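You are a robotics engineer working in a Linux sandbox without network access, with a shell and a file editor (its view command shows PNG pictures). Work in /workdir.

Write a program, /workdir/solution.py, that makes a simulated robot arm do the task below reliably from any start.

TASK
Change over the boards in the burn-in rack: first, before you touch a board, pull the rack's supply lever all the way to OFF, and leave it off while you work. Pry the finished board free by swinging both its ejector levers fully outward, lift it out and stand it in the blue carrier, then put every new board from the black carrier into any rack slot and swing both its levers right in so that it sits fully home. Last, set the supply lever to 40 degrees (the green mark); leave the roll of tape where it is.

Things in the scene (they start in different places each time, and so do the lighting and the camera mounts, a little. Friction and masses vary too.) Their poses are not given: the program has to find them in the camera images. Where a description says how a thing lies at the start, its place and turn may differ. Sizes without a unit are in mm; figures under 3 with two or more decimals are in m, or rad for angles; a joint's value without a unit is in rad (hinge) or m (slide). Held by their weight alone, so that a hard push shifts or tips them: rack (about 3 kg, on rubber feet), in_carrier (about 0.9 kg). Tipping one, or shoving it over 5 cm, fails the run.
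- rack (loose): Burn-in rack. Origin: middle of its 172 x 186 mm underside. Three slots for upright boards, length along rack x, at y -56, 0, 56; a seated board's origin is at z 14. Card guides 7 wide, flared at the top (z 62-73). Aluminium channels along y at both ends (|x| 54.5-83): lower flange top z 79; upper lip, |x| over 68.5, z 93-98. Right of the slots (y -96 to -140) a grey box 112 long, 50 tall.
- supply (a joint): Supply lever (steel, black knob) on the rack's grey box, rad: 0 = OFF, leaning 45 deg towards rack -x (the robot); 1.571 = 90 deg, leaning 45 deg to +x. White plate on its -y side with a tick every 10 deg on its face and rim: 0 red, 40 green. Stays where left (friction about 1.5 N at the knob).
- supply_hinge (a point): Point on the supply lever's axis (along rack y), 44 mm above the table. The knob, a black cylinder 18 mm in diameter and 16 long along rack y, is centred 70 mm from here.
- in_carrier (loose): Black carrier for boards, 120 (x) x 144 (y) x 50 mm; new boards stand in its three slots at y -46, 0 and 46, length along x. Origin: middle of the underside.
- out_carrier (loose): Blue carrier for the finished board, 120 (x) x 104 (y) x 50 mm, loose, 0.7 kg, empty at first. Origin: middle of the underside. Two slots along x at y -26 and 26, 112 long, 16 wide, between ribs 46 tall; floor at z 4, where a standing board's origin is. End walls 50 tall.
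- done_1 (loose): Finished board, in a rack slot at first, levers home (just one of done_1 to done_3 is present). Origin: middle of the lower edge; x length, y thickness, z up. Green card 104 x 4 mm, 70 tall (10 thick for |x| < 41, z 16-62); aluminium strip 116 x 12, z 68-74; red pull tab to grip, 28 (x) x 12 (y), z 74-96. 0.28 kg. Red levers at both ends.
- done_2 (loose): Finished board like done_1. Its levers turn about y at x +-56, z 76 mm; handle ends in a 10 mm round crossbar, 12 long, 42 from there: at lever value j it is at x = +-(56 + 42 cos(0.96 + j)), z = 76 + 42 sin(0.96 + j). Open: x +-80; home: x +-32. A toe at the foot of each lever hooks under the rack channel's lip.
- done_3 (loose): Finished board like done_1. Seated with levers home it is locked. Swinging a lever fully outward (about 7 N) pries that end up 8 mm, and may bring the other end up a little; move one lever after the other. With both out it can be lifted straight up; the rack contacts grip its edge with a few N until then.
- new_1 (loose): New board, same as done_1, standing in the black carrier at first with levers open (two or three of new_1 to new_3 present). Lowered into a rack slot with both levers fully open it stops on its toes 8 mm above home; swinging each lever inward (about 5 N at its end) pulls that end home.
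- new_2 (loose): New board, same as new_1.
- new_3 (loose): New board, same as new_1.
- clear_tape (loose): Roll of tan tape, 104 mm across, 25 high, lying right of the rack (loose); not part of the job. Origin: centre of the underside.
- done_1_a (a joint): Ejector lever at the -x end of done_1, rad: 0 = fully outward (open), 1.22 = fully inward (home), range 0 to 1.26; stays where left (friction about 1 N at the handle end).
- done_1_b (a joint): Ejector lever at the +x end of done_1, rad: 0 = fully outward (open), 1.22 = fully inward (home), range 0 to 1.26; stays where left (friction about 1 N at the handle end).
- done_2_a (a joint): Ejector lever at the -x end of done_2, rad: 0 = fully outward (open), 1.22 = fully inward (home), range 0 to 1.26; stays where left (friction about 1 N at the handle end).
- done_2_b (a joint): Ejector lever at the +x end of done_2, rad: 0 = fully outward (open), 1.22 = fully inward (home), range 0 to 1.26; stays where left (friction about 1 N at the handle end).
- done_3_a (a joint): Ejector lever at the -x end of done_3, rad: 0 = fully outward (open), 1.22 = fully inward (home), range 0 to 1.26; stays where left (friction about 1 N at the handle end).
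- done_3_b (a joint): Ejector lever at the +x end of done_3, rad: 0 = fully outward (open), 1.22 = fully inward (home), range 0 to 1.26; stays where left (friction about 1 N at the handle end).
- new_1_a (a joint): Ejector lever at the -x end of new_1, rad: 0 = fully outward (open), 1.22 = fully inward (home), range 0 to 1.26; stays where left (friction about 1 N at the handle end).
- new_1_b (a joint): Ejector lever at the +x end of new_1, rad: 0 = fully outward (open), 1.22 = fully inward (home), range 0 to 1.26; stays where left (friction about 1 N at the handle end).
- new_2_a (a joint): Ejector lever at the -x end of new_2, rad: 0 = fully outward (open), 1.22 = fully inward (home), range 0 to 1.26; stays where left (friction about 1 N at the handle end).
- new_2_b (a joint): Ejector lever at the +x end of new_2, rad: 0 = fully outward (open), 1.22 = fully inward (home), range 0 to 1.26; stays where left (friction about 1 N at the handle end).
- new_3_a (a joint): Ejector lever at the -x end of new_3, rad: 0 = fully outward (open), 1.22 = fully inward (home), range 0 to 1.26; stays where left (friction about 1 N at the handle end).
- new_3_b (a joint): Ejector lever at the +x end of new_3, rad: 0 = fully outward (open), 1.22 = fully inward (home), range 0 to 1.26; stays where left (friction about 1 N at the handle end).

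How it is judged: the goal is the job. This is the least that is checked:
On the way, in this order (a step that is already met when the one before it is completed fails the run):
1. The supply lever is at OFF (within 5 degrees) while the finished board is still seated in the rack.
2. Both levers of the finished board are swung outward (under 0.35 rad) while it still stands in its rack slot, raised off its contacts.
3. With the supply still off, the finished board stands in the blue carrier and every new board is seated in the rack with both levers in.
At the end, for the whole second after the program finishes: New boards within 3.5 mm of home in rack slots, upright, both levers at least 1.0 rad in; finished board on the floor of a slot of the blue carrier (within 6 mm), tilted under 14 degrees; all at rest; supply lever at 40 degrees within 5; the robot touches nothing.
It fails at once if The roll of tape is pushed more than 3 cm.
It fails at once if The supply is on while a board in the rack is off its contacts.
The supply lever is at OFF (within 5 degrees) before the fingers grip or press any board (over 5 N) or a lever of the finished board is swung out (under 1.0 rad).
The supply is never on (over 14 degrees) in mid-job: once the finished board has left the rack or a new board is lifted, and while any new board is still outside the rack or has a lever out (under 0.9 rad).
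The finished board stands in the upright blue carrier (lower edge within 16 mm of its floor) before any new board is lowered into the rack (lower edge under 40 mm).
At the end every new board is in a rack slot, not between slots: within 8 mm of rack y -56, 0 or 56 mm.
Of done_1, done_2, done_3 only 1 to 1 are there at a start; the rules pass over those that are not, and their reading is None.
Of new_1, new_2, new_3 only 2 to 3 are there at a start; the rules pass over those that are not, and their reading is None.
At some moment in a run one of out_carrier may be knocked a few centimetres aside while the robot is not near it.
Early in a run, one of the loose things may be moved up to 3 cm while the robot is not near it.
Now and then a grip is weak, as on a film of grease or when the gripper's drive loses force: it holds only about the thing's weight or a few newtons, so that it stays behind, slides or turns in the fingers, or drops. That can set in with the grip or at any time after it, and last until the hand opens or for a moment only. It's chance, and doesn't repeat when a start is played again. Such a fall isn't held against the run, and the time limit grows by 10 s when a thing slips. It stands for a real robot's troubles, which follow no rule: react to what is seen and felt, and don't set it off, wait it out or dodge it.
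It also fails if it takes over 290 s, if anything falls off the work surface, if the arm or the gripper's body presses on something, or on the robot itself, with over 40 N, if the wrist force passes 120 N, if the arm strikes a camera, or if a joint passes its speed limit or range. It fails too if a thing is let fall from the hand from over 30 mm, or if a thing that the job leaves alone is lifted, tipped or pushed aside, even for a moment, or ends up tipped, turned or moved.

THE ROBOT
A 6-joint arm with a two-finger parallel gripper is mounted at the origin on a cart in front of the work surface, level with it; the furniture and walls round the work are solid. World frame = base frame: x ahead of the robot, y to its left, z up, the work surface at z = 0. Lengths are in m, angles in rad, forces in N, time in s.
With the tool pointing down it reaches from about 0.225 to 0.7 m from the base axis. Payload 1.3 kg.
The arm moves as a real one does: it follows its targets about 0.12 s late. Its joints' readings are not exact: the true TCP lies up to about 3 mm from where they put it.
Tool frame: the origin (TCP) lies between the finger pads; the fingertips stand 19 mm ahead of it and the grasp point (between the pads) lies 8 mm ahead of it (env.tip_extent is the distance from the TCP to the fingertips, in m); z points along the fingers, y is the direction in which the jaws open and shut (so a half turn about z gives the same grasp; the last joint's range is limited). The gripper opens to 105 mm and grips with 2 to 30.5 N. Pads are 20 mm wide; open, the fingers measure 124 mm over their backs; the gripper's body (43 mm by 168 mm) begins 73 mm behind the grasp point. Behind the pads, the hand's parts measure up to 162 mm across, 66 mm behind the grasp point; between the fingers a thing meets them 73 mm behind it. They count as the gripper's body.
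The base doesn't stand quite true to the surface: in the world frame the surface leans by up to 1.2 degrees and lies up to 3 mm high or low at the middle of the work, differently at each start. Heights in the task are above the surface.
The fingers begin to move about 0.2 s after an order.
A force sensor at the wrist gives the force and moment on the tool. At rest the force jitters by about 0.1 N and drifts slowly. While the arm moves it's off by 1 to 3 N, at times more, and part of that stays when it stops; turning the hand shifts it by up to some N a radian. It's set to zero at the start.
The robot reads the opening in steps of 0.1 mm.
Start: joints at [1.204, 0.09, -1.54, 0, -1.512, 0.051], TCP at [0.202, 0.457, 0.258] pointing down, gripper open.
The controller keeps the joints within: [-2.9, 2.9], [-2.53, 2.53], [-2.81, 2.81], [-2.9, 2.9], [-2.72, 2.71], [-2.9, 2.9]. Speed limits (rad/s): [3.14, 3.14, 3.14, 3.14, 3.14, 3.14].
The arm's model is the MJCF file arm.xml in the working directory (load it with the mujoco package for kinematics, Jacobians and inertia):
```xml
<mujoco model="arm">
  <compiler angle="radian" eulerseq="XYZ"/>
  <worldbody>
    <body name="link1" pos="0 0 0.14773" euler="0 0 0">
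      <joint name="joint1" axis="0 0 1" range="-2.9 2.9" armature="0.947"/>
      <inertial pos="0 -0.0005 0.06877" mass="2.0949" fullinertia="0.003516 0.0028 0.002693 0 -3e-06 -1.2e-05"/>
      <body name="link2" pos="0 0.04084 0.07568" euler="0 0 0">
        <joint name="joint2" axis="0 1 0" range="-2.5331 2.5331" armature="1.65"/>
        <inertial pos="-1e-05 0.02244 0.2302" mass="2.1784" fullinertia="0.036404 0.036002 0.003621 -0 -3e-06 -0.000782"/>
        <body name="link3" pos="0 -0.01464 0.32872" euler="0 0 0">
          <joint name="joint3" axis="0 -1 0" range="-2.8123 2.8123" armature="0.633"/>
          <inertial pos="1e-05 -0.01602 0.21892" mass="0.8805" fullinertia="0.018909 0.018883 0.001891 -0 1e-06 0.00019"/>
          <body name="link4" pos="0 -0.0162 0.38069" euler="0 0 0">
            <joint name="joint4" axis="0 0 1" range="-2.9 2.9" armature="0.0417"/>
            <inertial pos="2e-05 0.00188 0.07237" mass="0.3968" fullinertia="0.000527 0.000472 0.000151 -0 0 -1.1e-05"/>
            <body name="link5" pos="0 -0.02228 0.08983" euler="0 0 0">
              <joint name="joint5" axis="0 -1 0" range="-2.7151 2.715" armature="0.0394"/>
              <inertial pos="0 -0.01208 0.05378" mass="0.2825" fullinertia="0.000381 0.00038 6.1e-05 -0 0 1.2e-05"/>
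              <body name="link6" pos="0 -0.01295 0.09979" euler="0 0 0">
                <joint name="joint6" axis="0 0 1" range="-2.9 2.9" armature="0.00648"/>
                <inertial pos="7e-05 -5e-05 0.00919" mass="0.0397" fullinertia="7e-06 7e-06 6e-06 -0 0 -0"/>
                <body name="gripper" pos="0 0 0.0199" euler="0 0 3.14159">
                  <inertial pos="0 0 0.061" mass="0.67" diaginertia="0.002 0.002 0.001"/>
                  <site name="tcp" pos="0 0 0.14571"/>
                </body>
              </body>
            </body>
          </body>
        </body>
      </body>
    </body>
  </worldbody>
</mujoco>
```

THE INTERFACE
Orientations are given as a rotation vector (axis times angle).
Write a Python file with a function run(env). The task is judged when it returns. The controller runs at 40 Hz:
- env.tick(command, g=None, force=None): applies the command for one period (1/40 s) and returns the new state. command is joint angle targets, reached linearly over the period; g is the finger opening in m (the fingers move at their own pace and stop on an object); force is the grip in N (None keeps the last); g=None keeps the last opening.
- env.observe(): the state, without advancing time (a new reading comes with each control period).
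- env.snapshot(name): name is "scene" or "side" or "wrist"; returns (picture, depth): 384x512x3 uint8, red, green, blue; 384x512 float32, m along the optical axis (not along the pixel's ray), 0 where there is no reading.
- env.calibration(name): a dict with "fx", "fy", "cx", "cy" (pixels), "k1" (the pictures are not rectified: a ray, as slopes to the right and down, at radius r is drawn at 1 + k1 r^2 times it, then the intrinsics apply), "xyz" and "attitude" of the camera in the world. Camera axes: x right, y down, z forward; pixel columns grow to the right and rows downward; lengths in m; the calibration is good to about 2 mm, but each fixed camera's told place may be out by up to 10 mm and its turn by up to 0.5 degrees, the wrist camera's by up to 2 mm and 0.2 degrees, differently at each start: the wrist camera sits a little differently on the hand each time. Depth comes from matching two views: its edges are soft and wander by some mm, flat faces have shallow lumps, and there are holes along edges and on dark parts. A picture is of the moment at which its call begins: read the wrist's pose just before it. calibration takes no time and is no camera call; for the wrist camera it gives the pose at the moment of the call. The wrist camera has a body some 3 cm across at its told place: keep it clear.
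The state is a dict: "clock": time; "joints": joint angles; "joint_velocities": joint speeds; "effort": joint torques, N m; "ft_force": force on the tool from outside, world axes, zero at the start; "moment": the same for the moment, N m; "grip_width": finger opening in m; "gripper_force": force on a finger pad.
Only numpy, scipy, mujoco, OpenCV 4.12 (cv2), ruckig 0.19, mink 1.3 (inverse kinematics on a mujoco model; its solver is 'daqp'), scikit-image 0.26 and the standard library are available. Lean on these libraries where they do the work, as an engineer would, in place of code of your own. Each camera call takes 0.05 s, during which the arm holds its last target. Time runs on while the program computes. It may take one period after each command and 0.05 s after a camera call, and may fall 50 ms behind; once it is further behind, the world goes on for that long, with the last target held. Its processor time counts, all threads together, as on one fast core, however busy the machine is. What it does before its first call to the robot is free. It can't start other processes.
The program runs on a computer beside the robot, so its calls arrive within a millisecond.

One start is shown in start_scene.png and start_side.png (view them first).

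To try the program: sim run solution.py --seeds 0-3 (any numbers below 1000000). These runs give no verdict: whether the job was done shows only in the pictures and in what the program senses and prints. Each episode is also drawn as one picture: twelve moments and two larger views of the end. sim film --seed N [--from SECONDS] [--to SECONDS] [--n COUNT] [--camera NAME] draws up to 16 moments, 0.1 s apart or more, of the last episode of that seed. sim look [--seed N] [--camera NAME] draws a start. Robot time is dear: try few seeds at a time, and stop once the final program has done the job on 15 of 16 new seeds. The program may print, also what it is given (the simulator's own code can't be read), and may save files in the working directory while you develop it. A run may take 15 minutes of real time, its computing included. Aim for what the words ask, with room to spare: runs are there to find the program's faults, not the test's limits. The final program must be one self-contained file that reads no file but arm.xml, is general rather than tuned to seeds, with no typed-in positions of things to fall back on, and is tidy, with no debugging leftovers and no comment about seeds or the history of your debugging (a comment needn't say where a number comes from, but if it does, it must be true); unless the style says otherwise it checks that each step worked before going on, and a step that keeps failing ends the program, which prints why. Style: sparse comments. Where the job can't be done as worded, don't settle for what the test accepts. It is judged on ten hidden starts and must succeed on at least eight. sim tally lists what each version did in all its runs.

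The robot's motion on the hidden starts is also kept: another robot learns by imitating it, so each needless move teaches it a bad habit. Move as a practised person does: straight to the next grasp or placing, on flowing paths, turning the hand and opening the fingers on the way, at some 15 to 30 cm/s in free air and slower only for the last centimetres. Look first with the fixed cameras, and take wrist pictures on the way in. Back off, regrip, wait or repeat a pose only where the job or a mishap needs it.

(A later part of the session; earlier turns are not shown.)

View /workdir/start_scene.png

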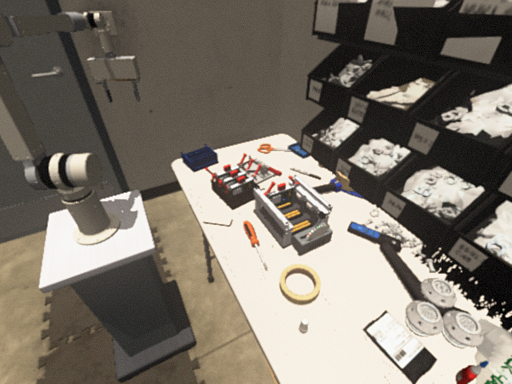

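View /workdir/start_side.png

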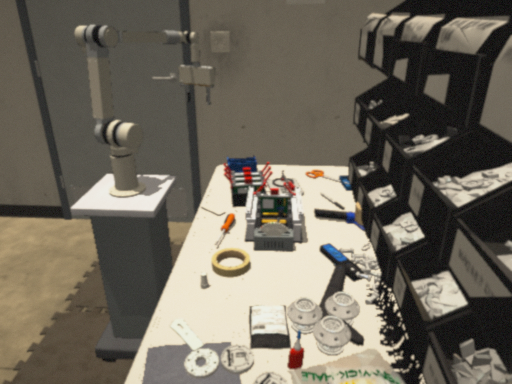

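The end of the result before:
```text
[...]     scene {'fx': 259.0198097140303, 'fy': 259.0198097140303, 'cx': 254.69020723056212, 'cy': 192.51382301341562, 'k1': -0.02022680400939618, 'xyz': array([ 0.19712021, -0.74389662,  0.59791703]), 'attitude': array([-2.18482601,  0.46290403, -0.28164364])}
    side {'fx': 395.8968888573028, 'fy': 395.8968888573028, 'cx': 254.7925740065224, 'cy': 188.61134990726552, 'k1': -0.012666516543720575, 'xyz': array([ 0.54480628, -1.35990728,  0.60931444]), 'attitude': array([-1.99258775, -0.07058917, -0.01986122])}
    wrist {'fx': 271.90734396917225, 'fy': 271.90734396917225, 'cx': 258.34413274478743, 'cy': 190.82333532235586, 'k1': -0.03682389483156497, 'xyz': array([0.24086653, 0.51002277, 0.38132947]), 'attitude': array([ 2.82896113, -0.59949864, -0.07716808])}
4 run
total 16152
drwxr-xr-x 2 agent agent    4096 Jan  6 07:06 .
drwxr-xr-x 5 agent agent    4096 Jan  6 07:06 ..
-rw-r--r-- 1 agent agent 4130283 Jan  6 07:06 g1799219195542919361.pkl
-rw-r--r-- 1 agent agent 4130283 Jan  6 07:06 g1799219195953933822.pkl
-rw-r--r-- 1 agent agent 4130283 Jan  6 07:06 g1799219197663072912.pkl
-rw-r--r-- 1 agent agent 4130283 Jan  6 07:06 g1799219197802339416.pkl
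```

```bash
cd /workdir; cat > dev/util.py <<'E'
import numpy as np, cv2, pickle, glob
from scipy.spatial.transform import Rotation as Rot
def cloud(c,d):
    v,u=np.mgrid[:384,:512]
    x=(u-c['cx'])/c['fx']; y=(v-c['cy'])/c['fy']
    a,b=x.copy(),y.copy()
    for _ in range(6):
        s=1+c['k1']*(a*a+b*b); a=x/s;b=y/s
    P=np.stack([a*d,b*d,d],-1)
    return P@Rot.from_rotvec(c['attitude']).as_matrix().T+c['xyz']
def top(P,img,d,x0=.2,x1=.8,y0=-.45,y1=.55,res=.002):
    m=(d>0)&(P[...,2]>-.03)&(P[...,2]<.15)
    p=P[m];c=img[m];o=np.argsort(p[:,2]);p=p[o];c=c[o]
    H=int((x1-x0)/res);W=int((y1-y0)/res)
    im=np.zeros((H,W,3),np.uint8);hm=np.zeros((H,W,3),np.uint8)
    i=((x1-p[:,0])/res).astype(int);j=((y1-p[:,1])/res).astype(int)
    k=(i>=0)&(i<H-1)&(j>=0)&(j<W-1)
    cm=cv2.applyColorMap(np.clip((p[:,2]+.01)/.13*255,0,255).astype(np.uint8)[:,None],cv2.COLORMAP_TURBO)[:,0,::-1]
    for a in (0,1):
      for b in (0,1):
        im[i[k]+a,j[k]+b]=c[k];hm[i[k]+a,j[k]+b]=cm[k]
    return im,hm
def save(n,im): cv2.imwrite(n,np.ascontiguousarray(im[...,::-1]))
E
cat > dev/v1.py <<'E'
import sys; sys.path.insert(0,'dev')
from util import *
rows=[]
import mujoco
m=mujoco.MjModel.from_xml_path('arm.xml');dd=mujoco.MjData(m)
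for f in sorted(glob.glob('data/g*')):
    D=pickle.load(open(f,'rb'));r=[]
    for n in ('scene','side'):
        c,img,d=D[n]; r+=top(cloud(c,d),img,d)
    rows.append(np.hstack(r[:2]+r[3:]))
    dd.qpos[:]=D['s']['joints'];mujoco.mj_kinematics(m,dd)
    R=dd.site_xmat[0].reshape(3,3);p=dd.site_xpos[0];c=D['wrist'][0]
    print(R.round(3),p,R.T@(c['xyz']-p),(R.T@Rot.from_rotvec(c['attitude']).as_matrix()).round(4))
save('pics/t.png',np.vstack(rows))
c,img,d=D['scene'];c2,img2,d2=D['side']
save('pics/t2.png',np.hstack([cv2.resize(img[120:280,160:360],None,fx=4,fy=4,interpolation=cv2.INTER_CUBIC),cv2.resize(img2[120:280,180:360],None,fx=4,fy=4,interpolation=cv2.INTER_CUBIC)]))
E
python dev/v1.py
```

View /workdir/pics/t.png

View /workdir/pics/t2.png

```text
[[ 0.405  0.914 -0.001]
 [ 0.914 -0.405 -0.002]
 [-0.003  0.    -1.   ]] [0.20216788 0.45664152 0.25622559] [ 0.06414231  0.0137678  -0.12527448] [[-9.000e-04 -9.685e-01 -2.491e-01]
 [ 1.000e+00 -8.000e-04 -6.000e-04]
 [ 4.000e-04 -2.491e-01  9.685e-01]]
[[ 0.405  0.914 -0.001]
 [ 0.914 -0.405 -0.003]
 [-0.003  0.    -1.   ]] [0.20215304 0.45663551 0.25619587] [ 0.06414386  0.01377349 -0.12530522] [[-9.000e-04 -9.685e-01 -2.490e-01]
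 [ 1.000e+00 -7.000e-04 -6.000e-04]
 [ 4.000e-04 -2.490e-01  9.685e-01]]
[[ 0.405  0.914 -0.001]
 [ 0.914 -0.405 -0.002]
 [-0.003  0.    -1.   ]] [0.20216288 0.4566431  0.25619667] [ 0.06414053  0.0137834  -0.12530599] [[-9.000e-04 -9.685e-01 -2.491e-01]
 [ 1.000e+00 -8.000e-04 -6.000e-04]
 [ 4.000e-04 -2.491e-01  9.685e-01]]
[[ 0.405  0.914 -0.   ]
 [ 0.914 -0.405 -0.001]
 [-0.001 -0.    -1.   ]] [0.20235718 0.45720931 0.25716821] [ 0.06415175  0.01379485 -0.12533262] [[-9.000e-04 -9.685e-01 -2.490e-01]
 [ 1.000e+00 -8.000e-04 -6.000e-04]
 [ 4.000e-04 -2.490e-01  9.685e-01]]
```

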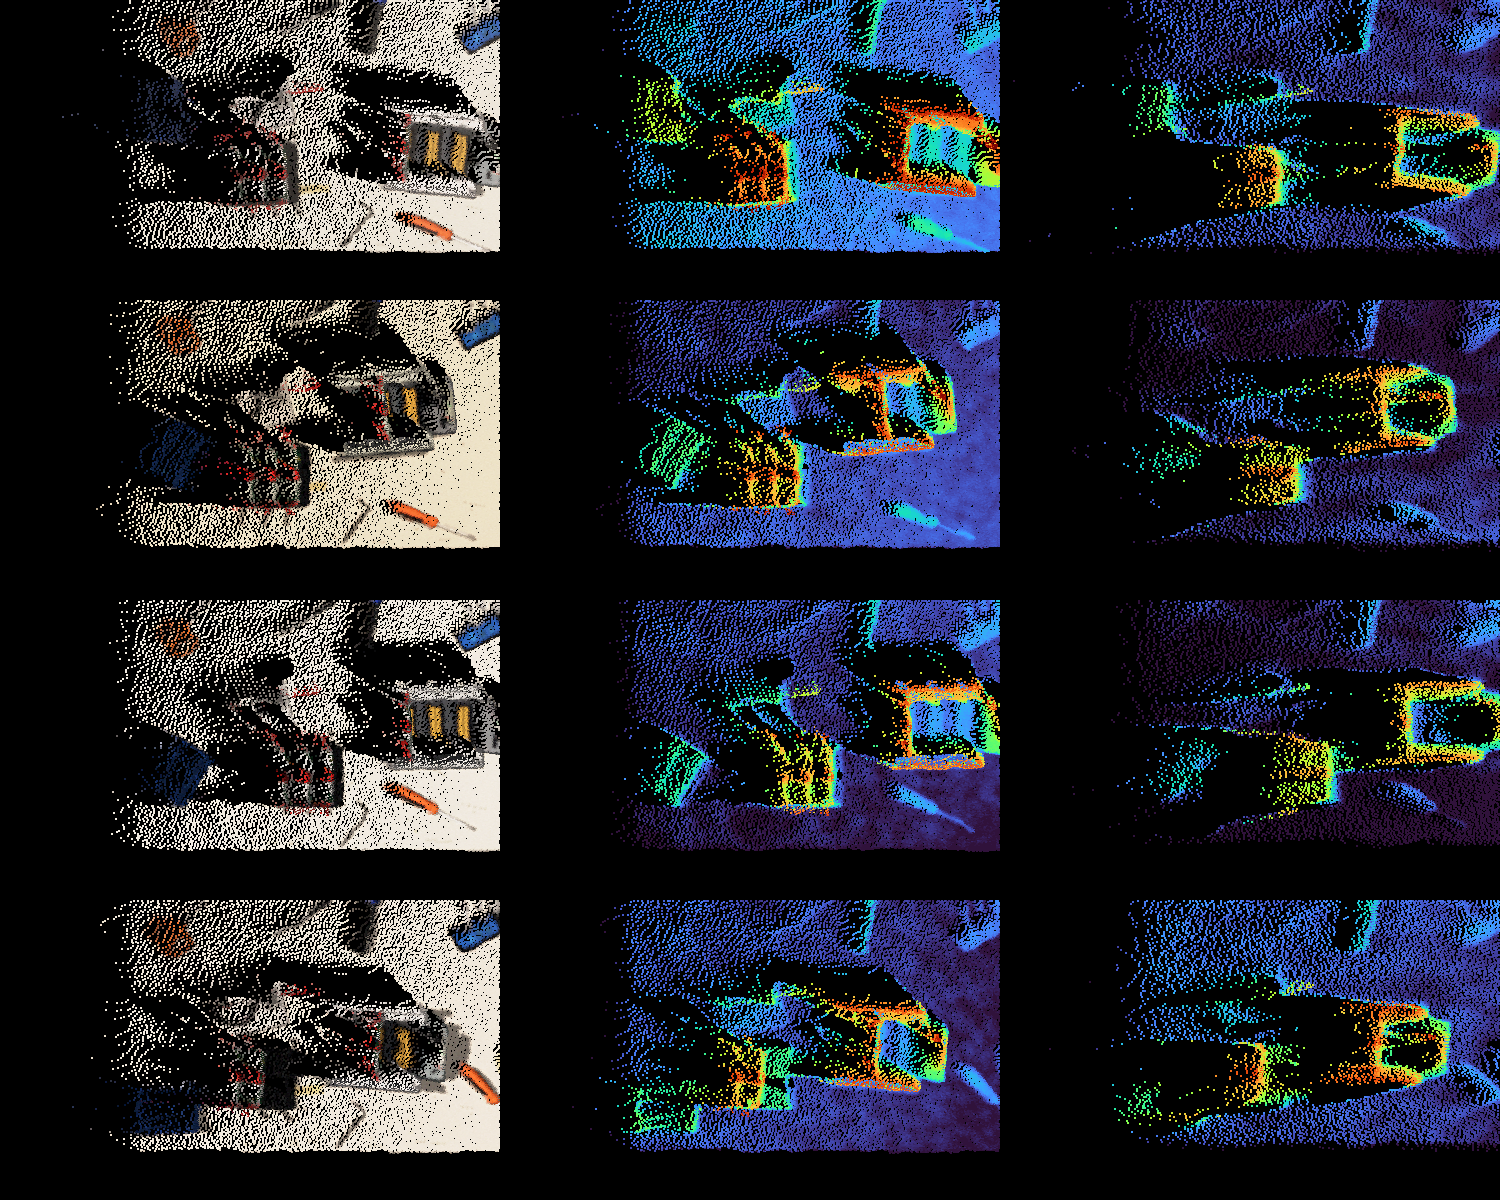

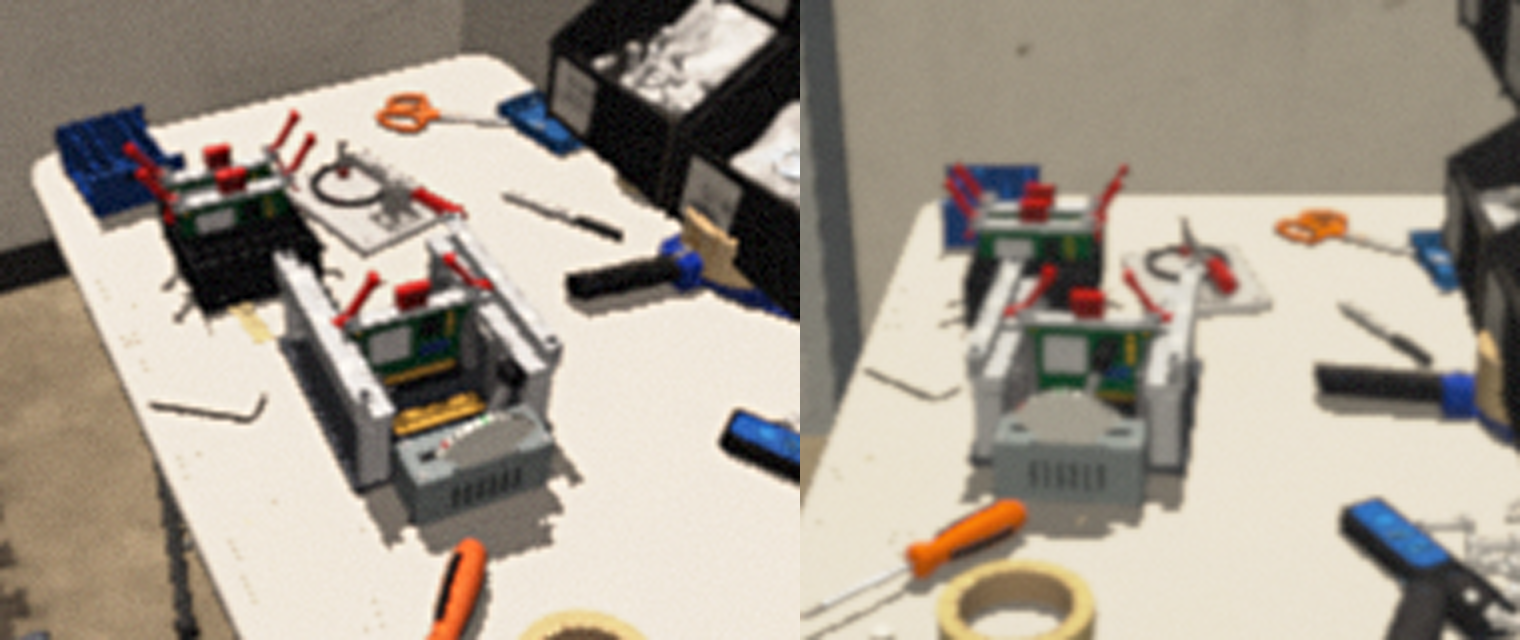

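```bash
cd /workdir; cat > dev/grab2.py <<'E'
import numpy as np, pickle, time, os, mujoco
from scipy.spatial.transform import Rotation as Rot
m=mujoco.MjModel.from_xml_path('arm.xml');dd=mujoco.MjData(m)
def fk(q):
    dd.qpos[:]=q;mujoco.mj_kinematics(m,dd);mujoco.mj_comPos(m,dd)
    return dd.site_xpos[0].copy(),dd.site_xmat[0].reshape(3,3).copy()
def ik(p,R,q):
    q=q.copy();J=np.zeros((6,6))
    for _ in range(30):
        a,b=fk(q);e=np.r_[p-a,Rot.from_matrix(R@b.T).as_rotvec()]
        if np.abs(e).max()<1e-6:break
        mujoco.mj_jacSite(m,dd,J[:3],J[3:],0)
        q+=np.clip(np.linalg.solve(J,e),-.3,.3)
    return q
def down(y): return Rot.from_euler('z',y).as_matrix()@np.diag([1,-1,-1.])
def run(env):
    s=env.observe();q=s['joints'].copy();out=[];log=[]
    for n in ('scene','side'): out.append((n,env.calibration(n),*env.snapshot(n),s))
    for p,y,g in [((.42,.2,.16),0,.105),((.45,0,.18),0,.04),((.5,-.3,.25),0,0),((.5,-.3,.16),0,0),((.5,-.4,.16),0,0.012),((.5,-.3,.18),np.pi/2,.105),((.5,-.3,.18),-np.pi/2,.105)]:
        q1=ik(np.array(p),down(y),q);N=int(40*max(1.2,np.abs(q1-q).max()*1.2))
        for i in range(1,N+20):
            t=min(i/N,1);t=t**3*(10-15*t+6*t*t)
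            s=env.tick(q+(q1-q)*t,g=g);log.append((q+(q1-q)*t,s))
        q=q1
        print(p,fk(s['joints'])[0],s['ft_force'],s['grip_width'])
        out.append(('wrist',env.calibration('wrist'),*env.snapshot('wrist'),s))
    pickle.dump((out,log),open('data/w0.pkl','wb'))
E
sim run dev/grab2.py --seeds 0
cat > dev/v2.py <<'E'
import sys; sys.path.insert(0,'dev')
from util import *
out,log=pickle.load(open('data/w0.pkl','rb'))
for k,(n,c,img,d,s) in enumerate(out[2:]):
    P=cloud(c,d)
    cm=cv2.applyColorMap(np.clip((P[...,2]+.01)/.15*255,0,255).astype(np.uint8),cv2.COLORMAP_TURBO)[...,::-1]*(d>0)[...,None]
    save(f'pics/w{k}.png',cv2.resize(np.hstack([img,cm]),None,fx=2,fy=2,interpolation=cv2.INTER_CUBIC))
E
python dev/v2.py
```

```text
seed 0: ran (16.52 s)
  peaks (forces smoothed over 0.04 s; joint_speed as a share of its limit): {'wrist_N': 0.97, 'joint_speed': 0.5}
  printed:
    (0.42, 0.2, 0.16) [0.41987317 0.20046748 0.16009781] [ 1.42322334 -0.85521589 -0.12143688] 0.10504000000000001
    (0.45, 0, 0.18) [4.50006974e-01 2.98288621e-04 1.79951382e-01] [ 1.51781168 -1.23629582 -0.11815922] 0.039996000000000004
    (0.5, -0.3, 0.25) [ 0.49998381 -0.29969594  0.25007305] [ 1.38785985 -1.35063955 -0.13594909] 0.000505
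    (0.5, -0.3, 0.16) [ 0.50004976 -0.30006405  0.16013966] [ 1.24013899 -1.15210668  0.13313287] 0.000505
    (0.5, -0.4, 0.16) [ 0.50010538 -0.3998212   0.16007417] [ 1.26394318 -1.40192159 -0.07217413] 0.012019
    (0.5, -0.3, 0.18) [ 0.50001188 -0.30010566  0.17993458] [-0.68648346  0.0547385   0.16083616] 0.10504000000000001
    (0.5, -0.3, 0.18) [ 0.50002073 -0.29996607  0.18001947] [-1.89492766 -0.77218526  0.05307266] 0.10504000000000001
seed 0 drawn, picture: /workdir/pics/film_5_0.png
1 run
```

View /workdir/pics/w0.png

View /workdir/pics/w1.png

View /workdir/pics/w2.png

View /workdir/pics/w3.png

View /workdir/pics/w4.png

View /workdir/pics/w5.png

View /workdir/pics/film_5_0.png

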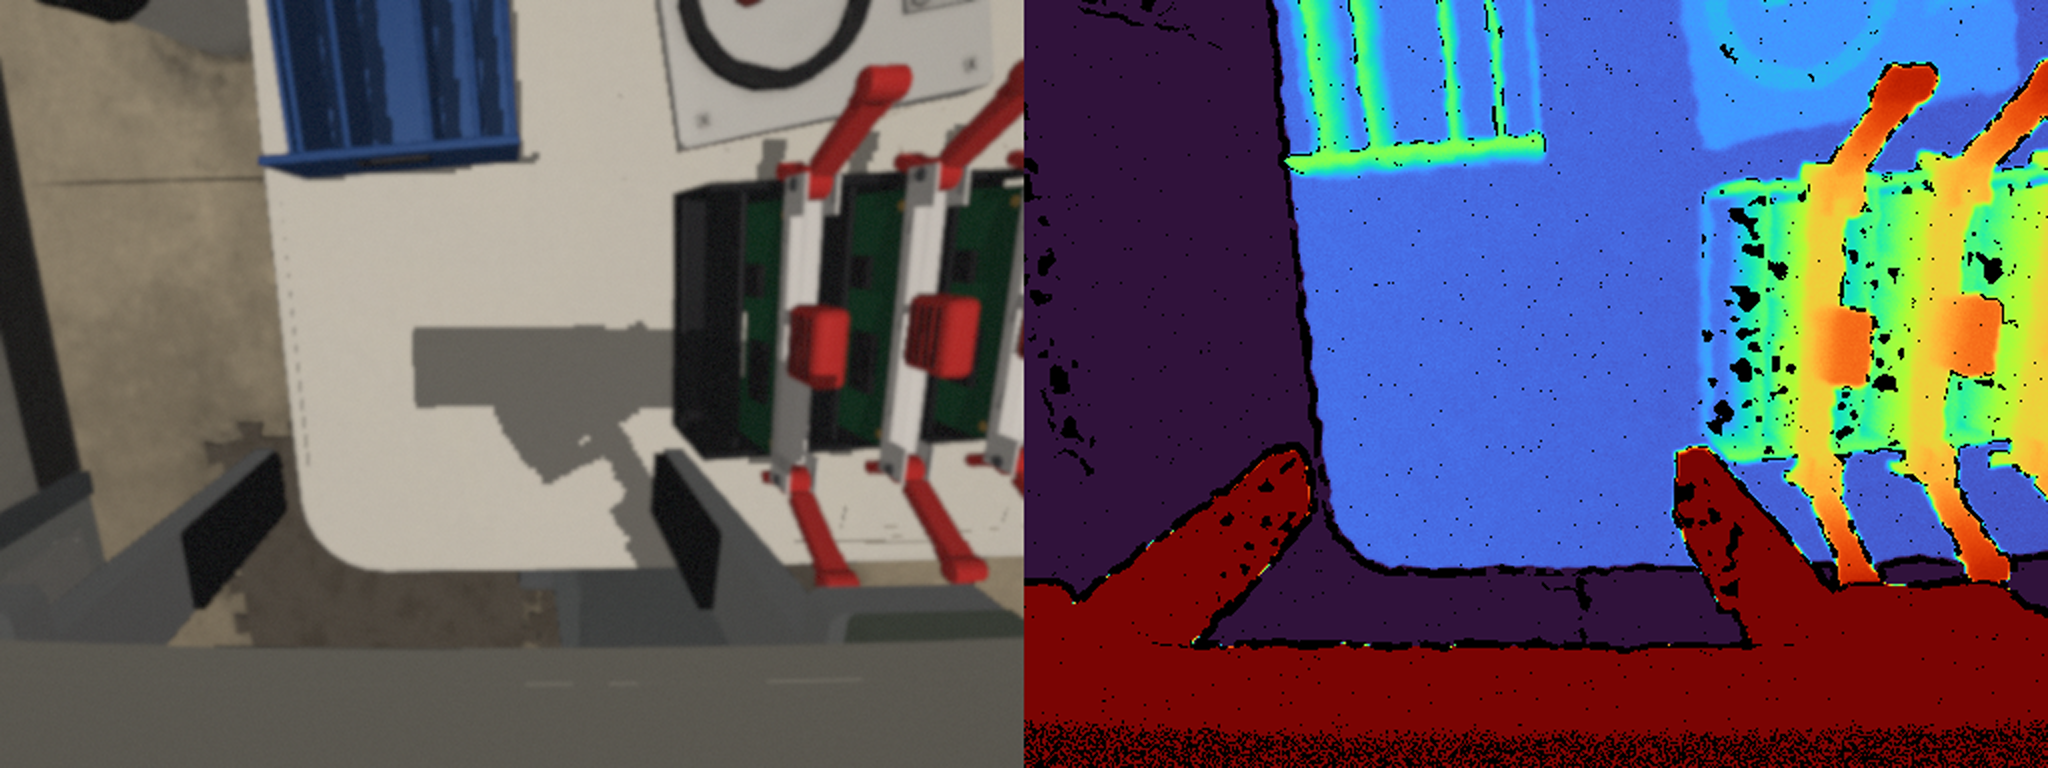

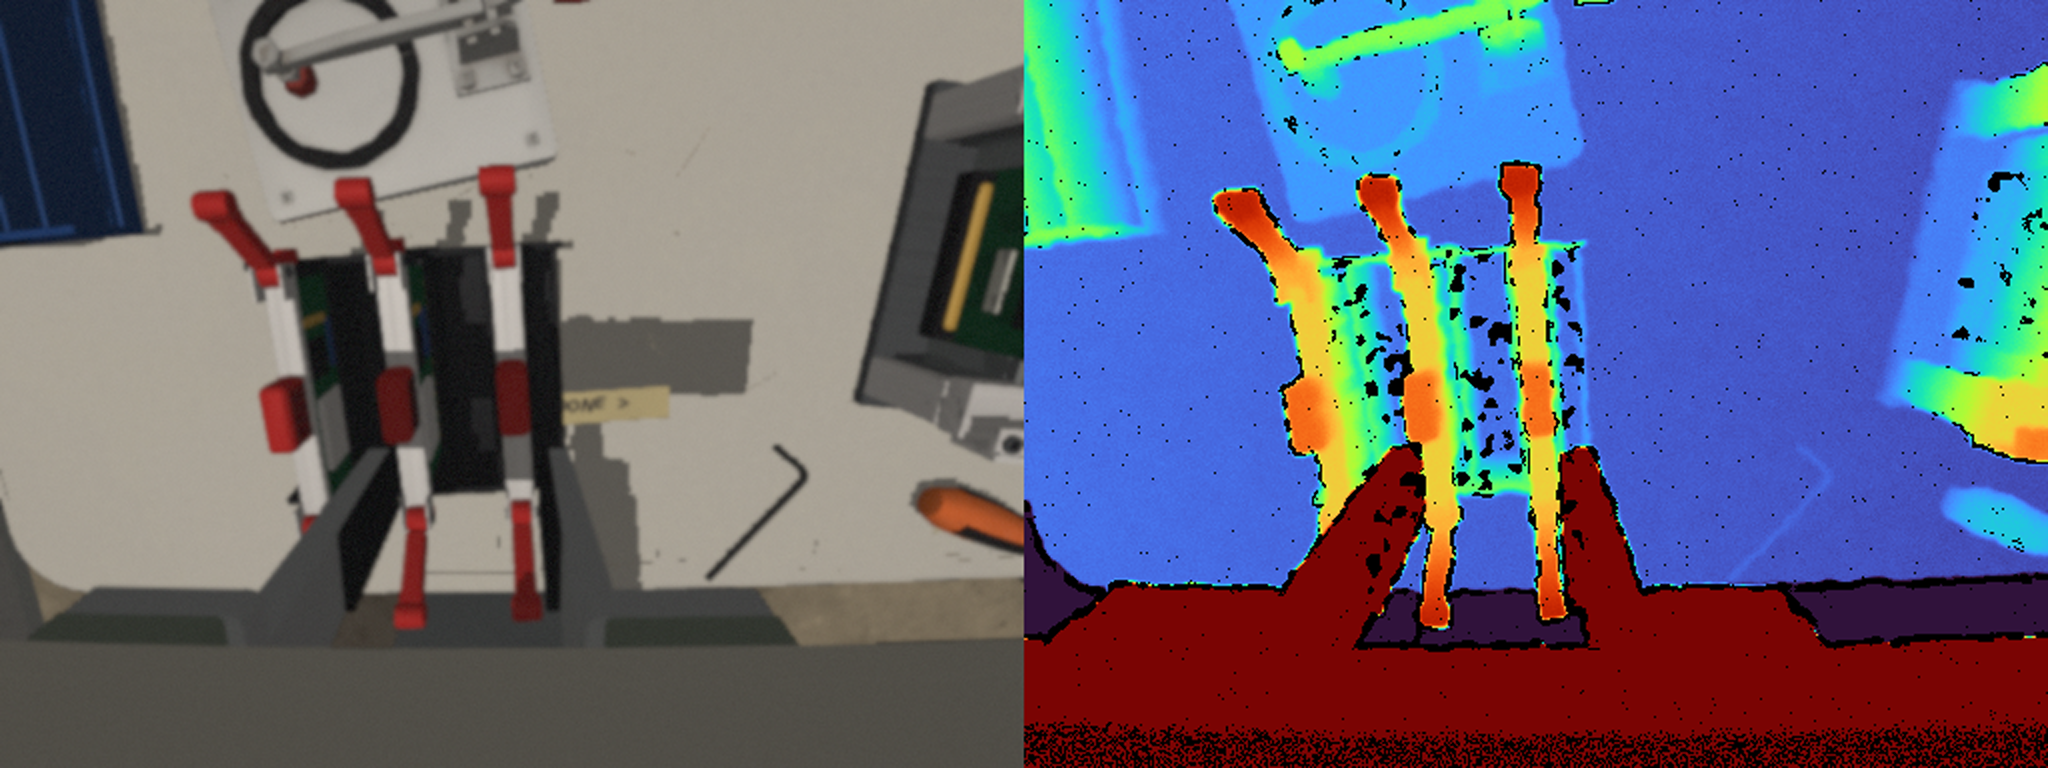

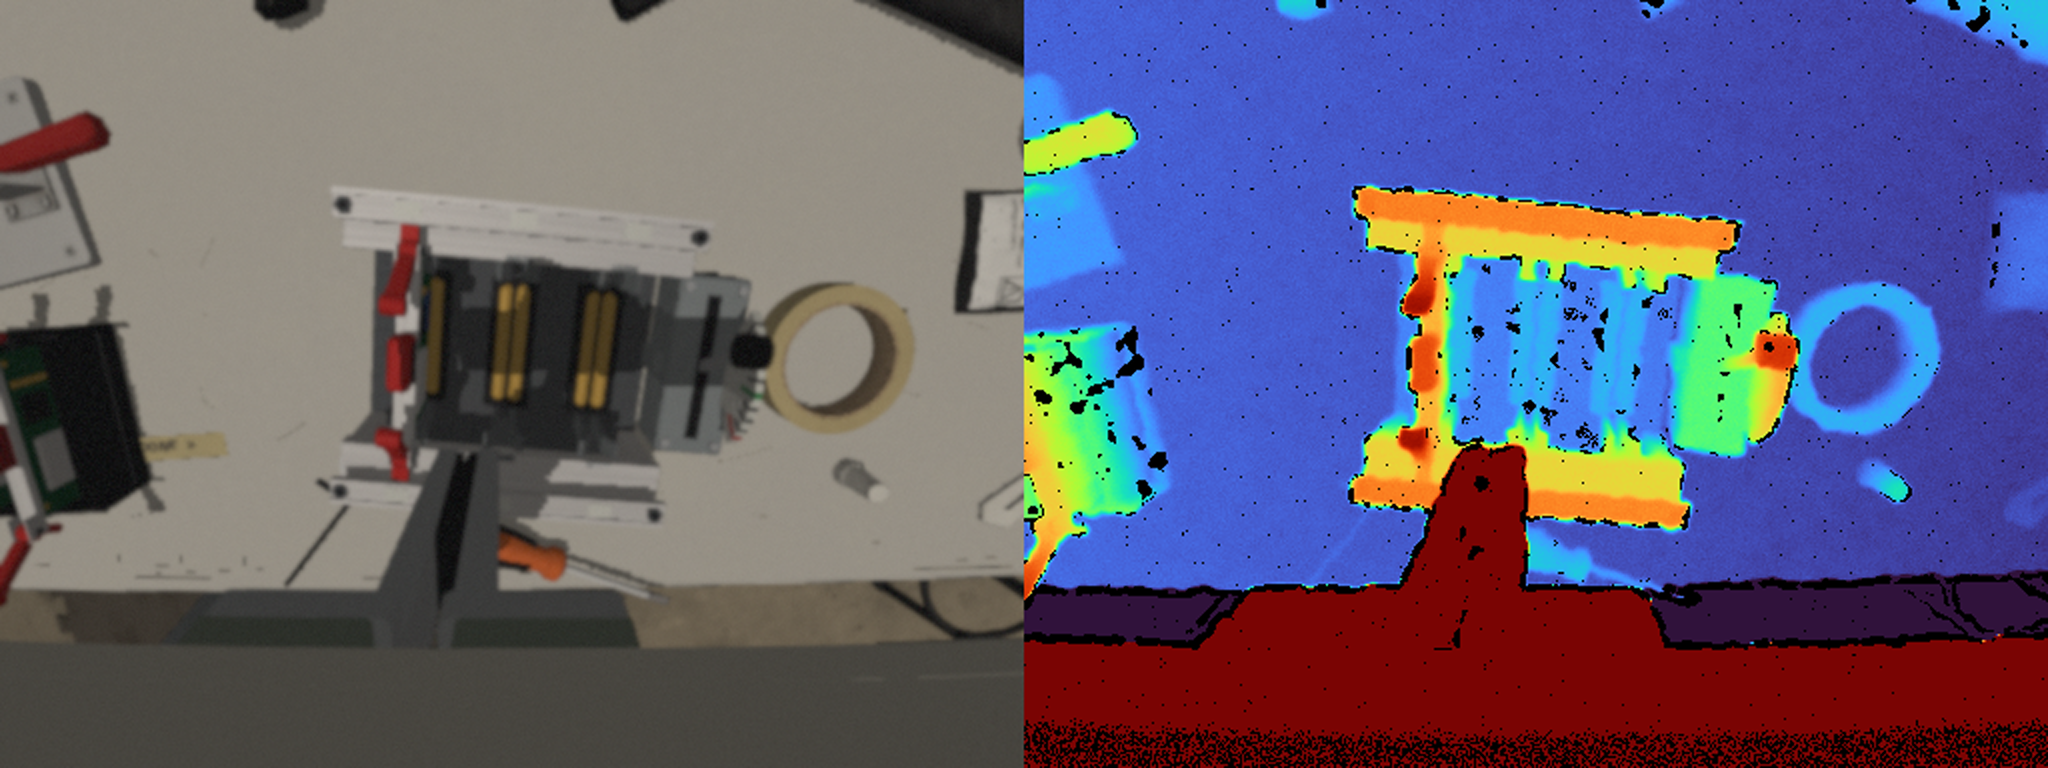

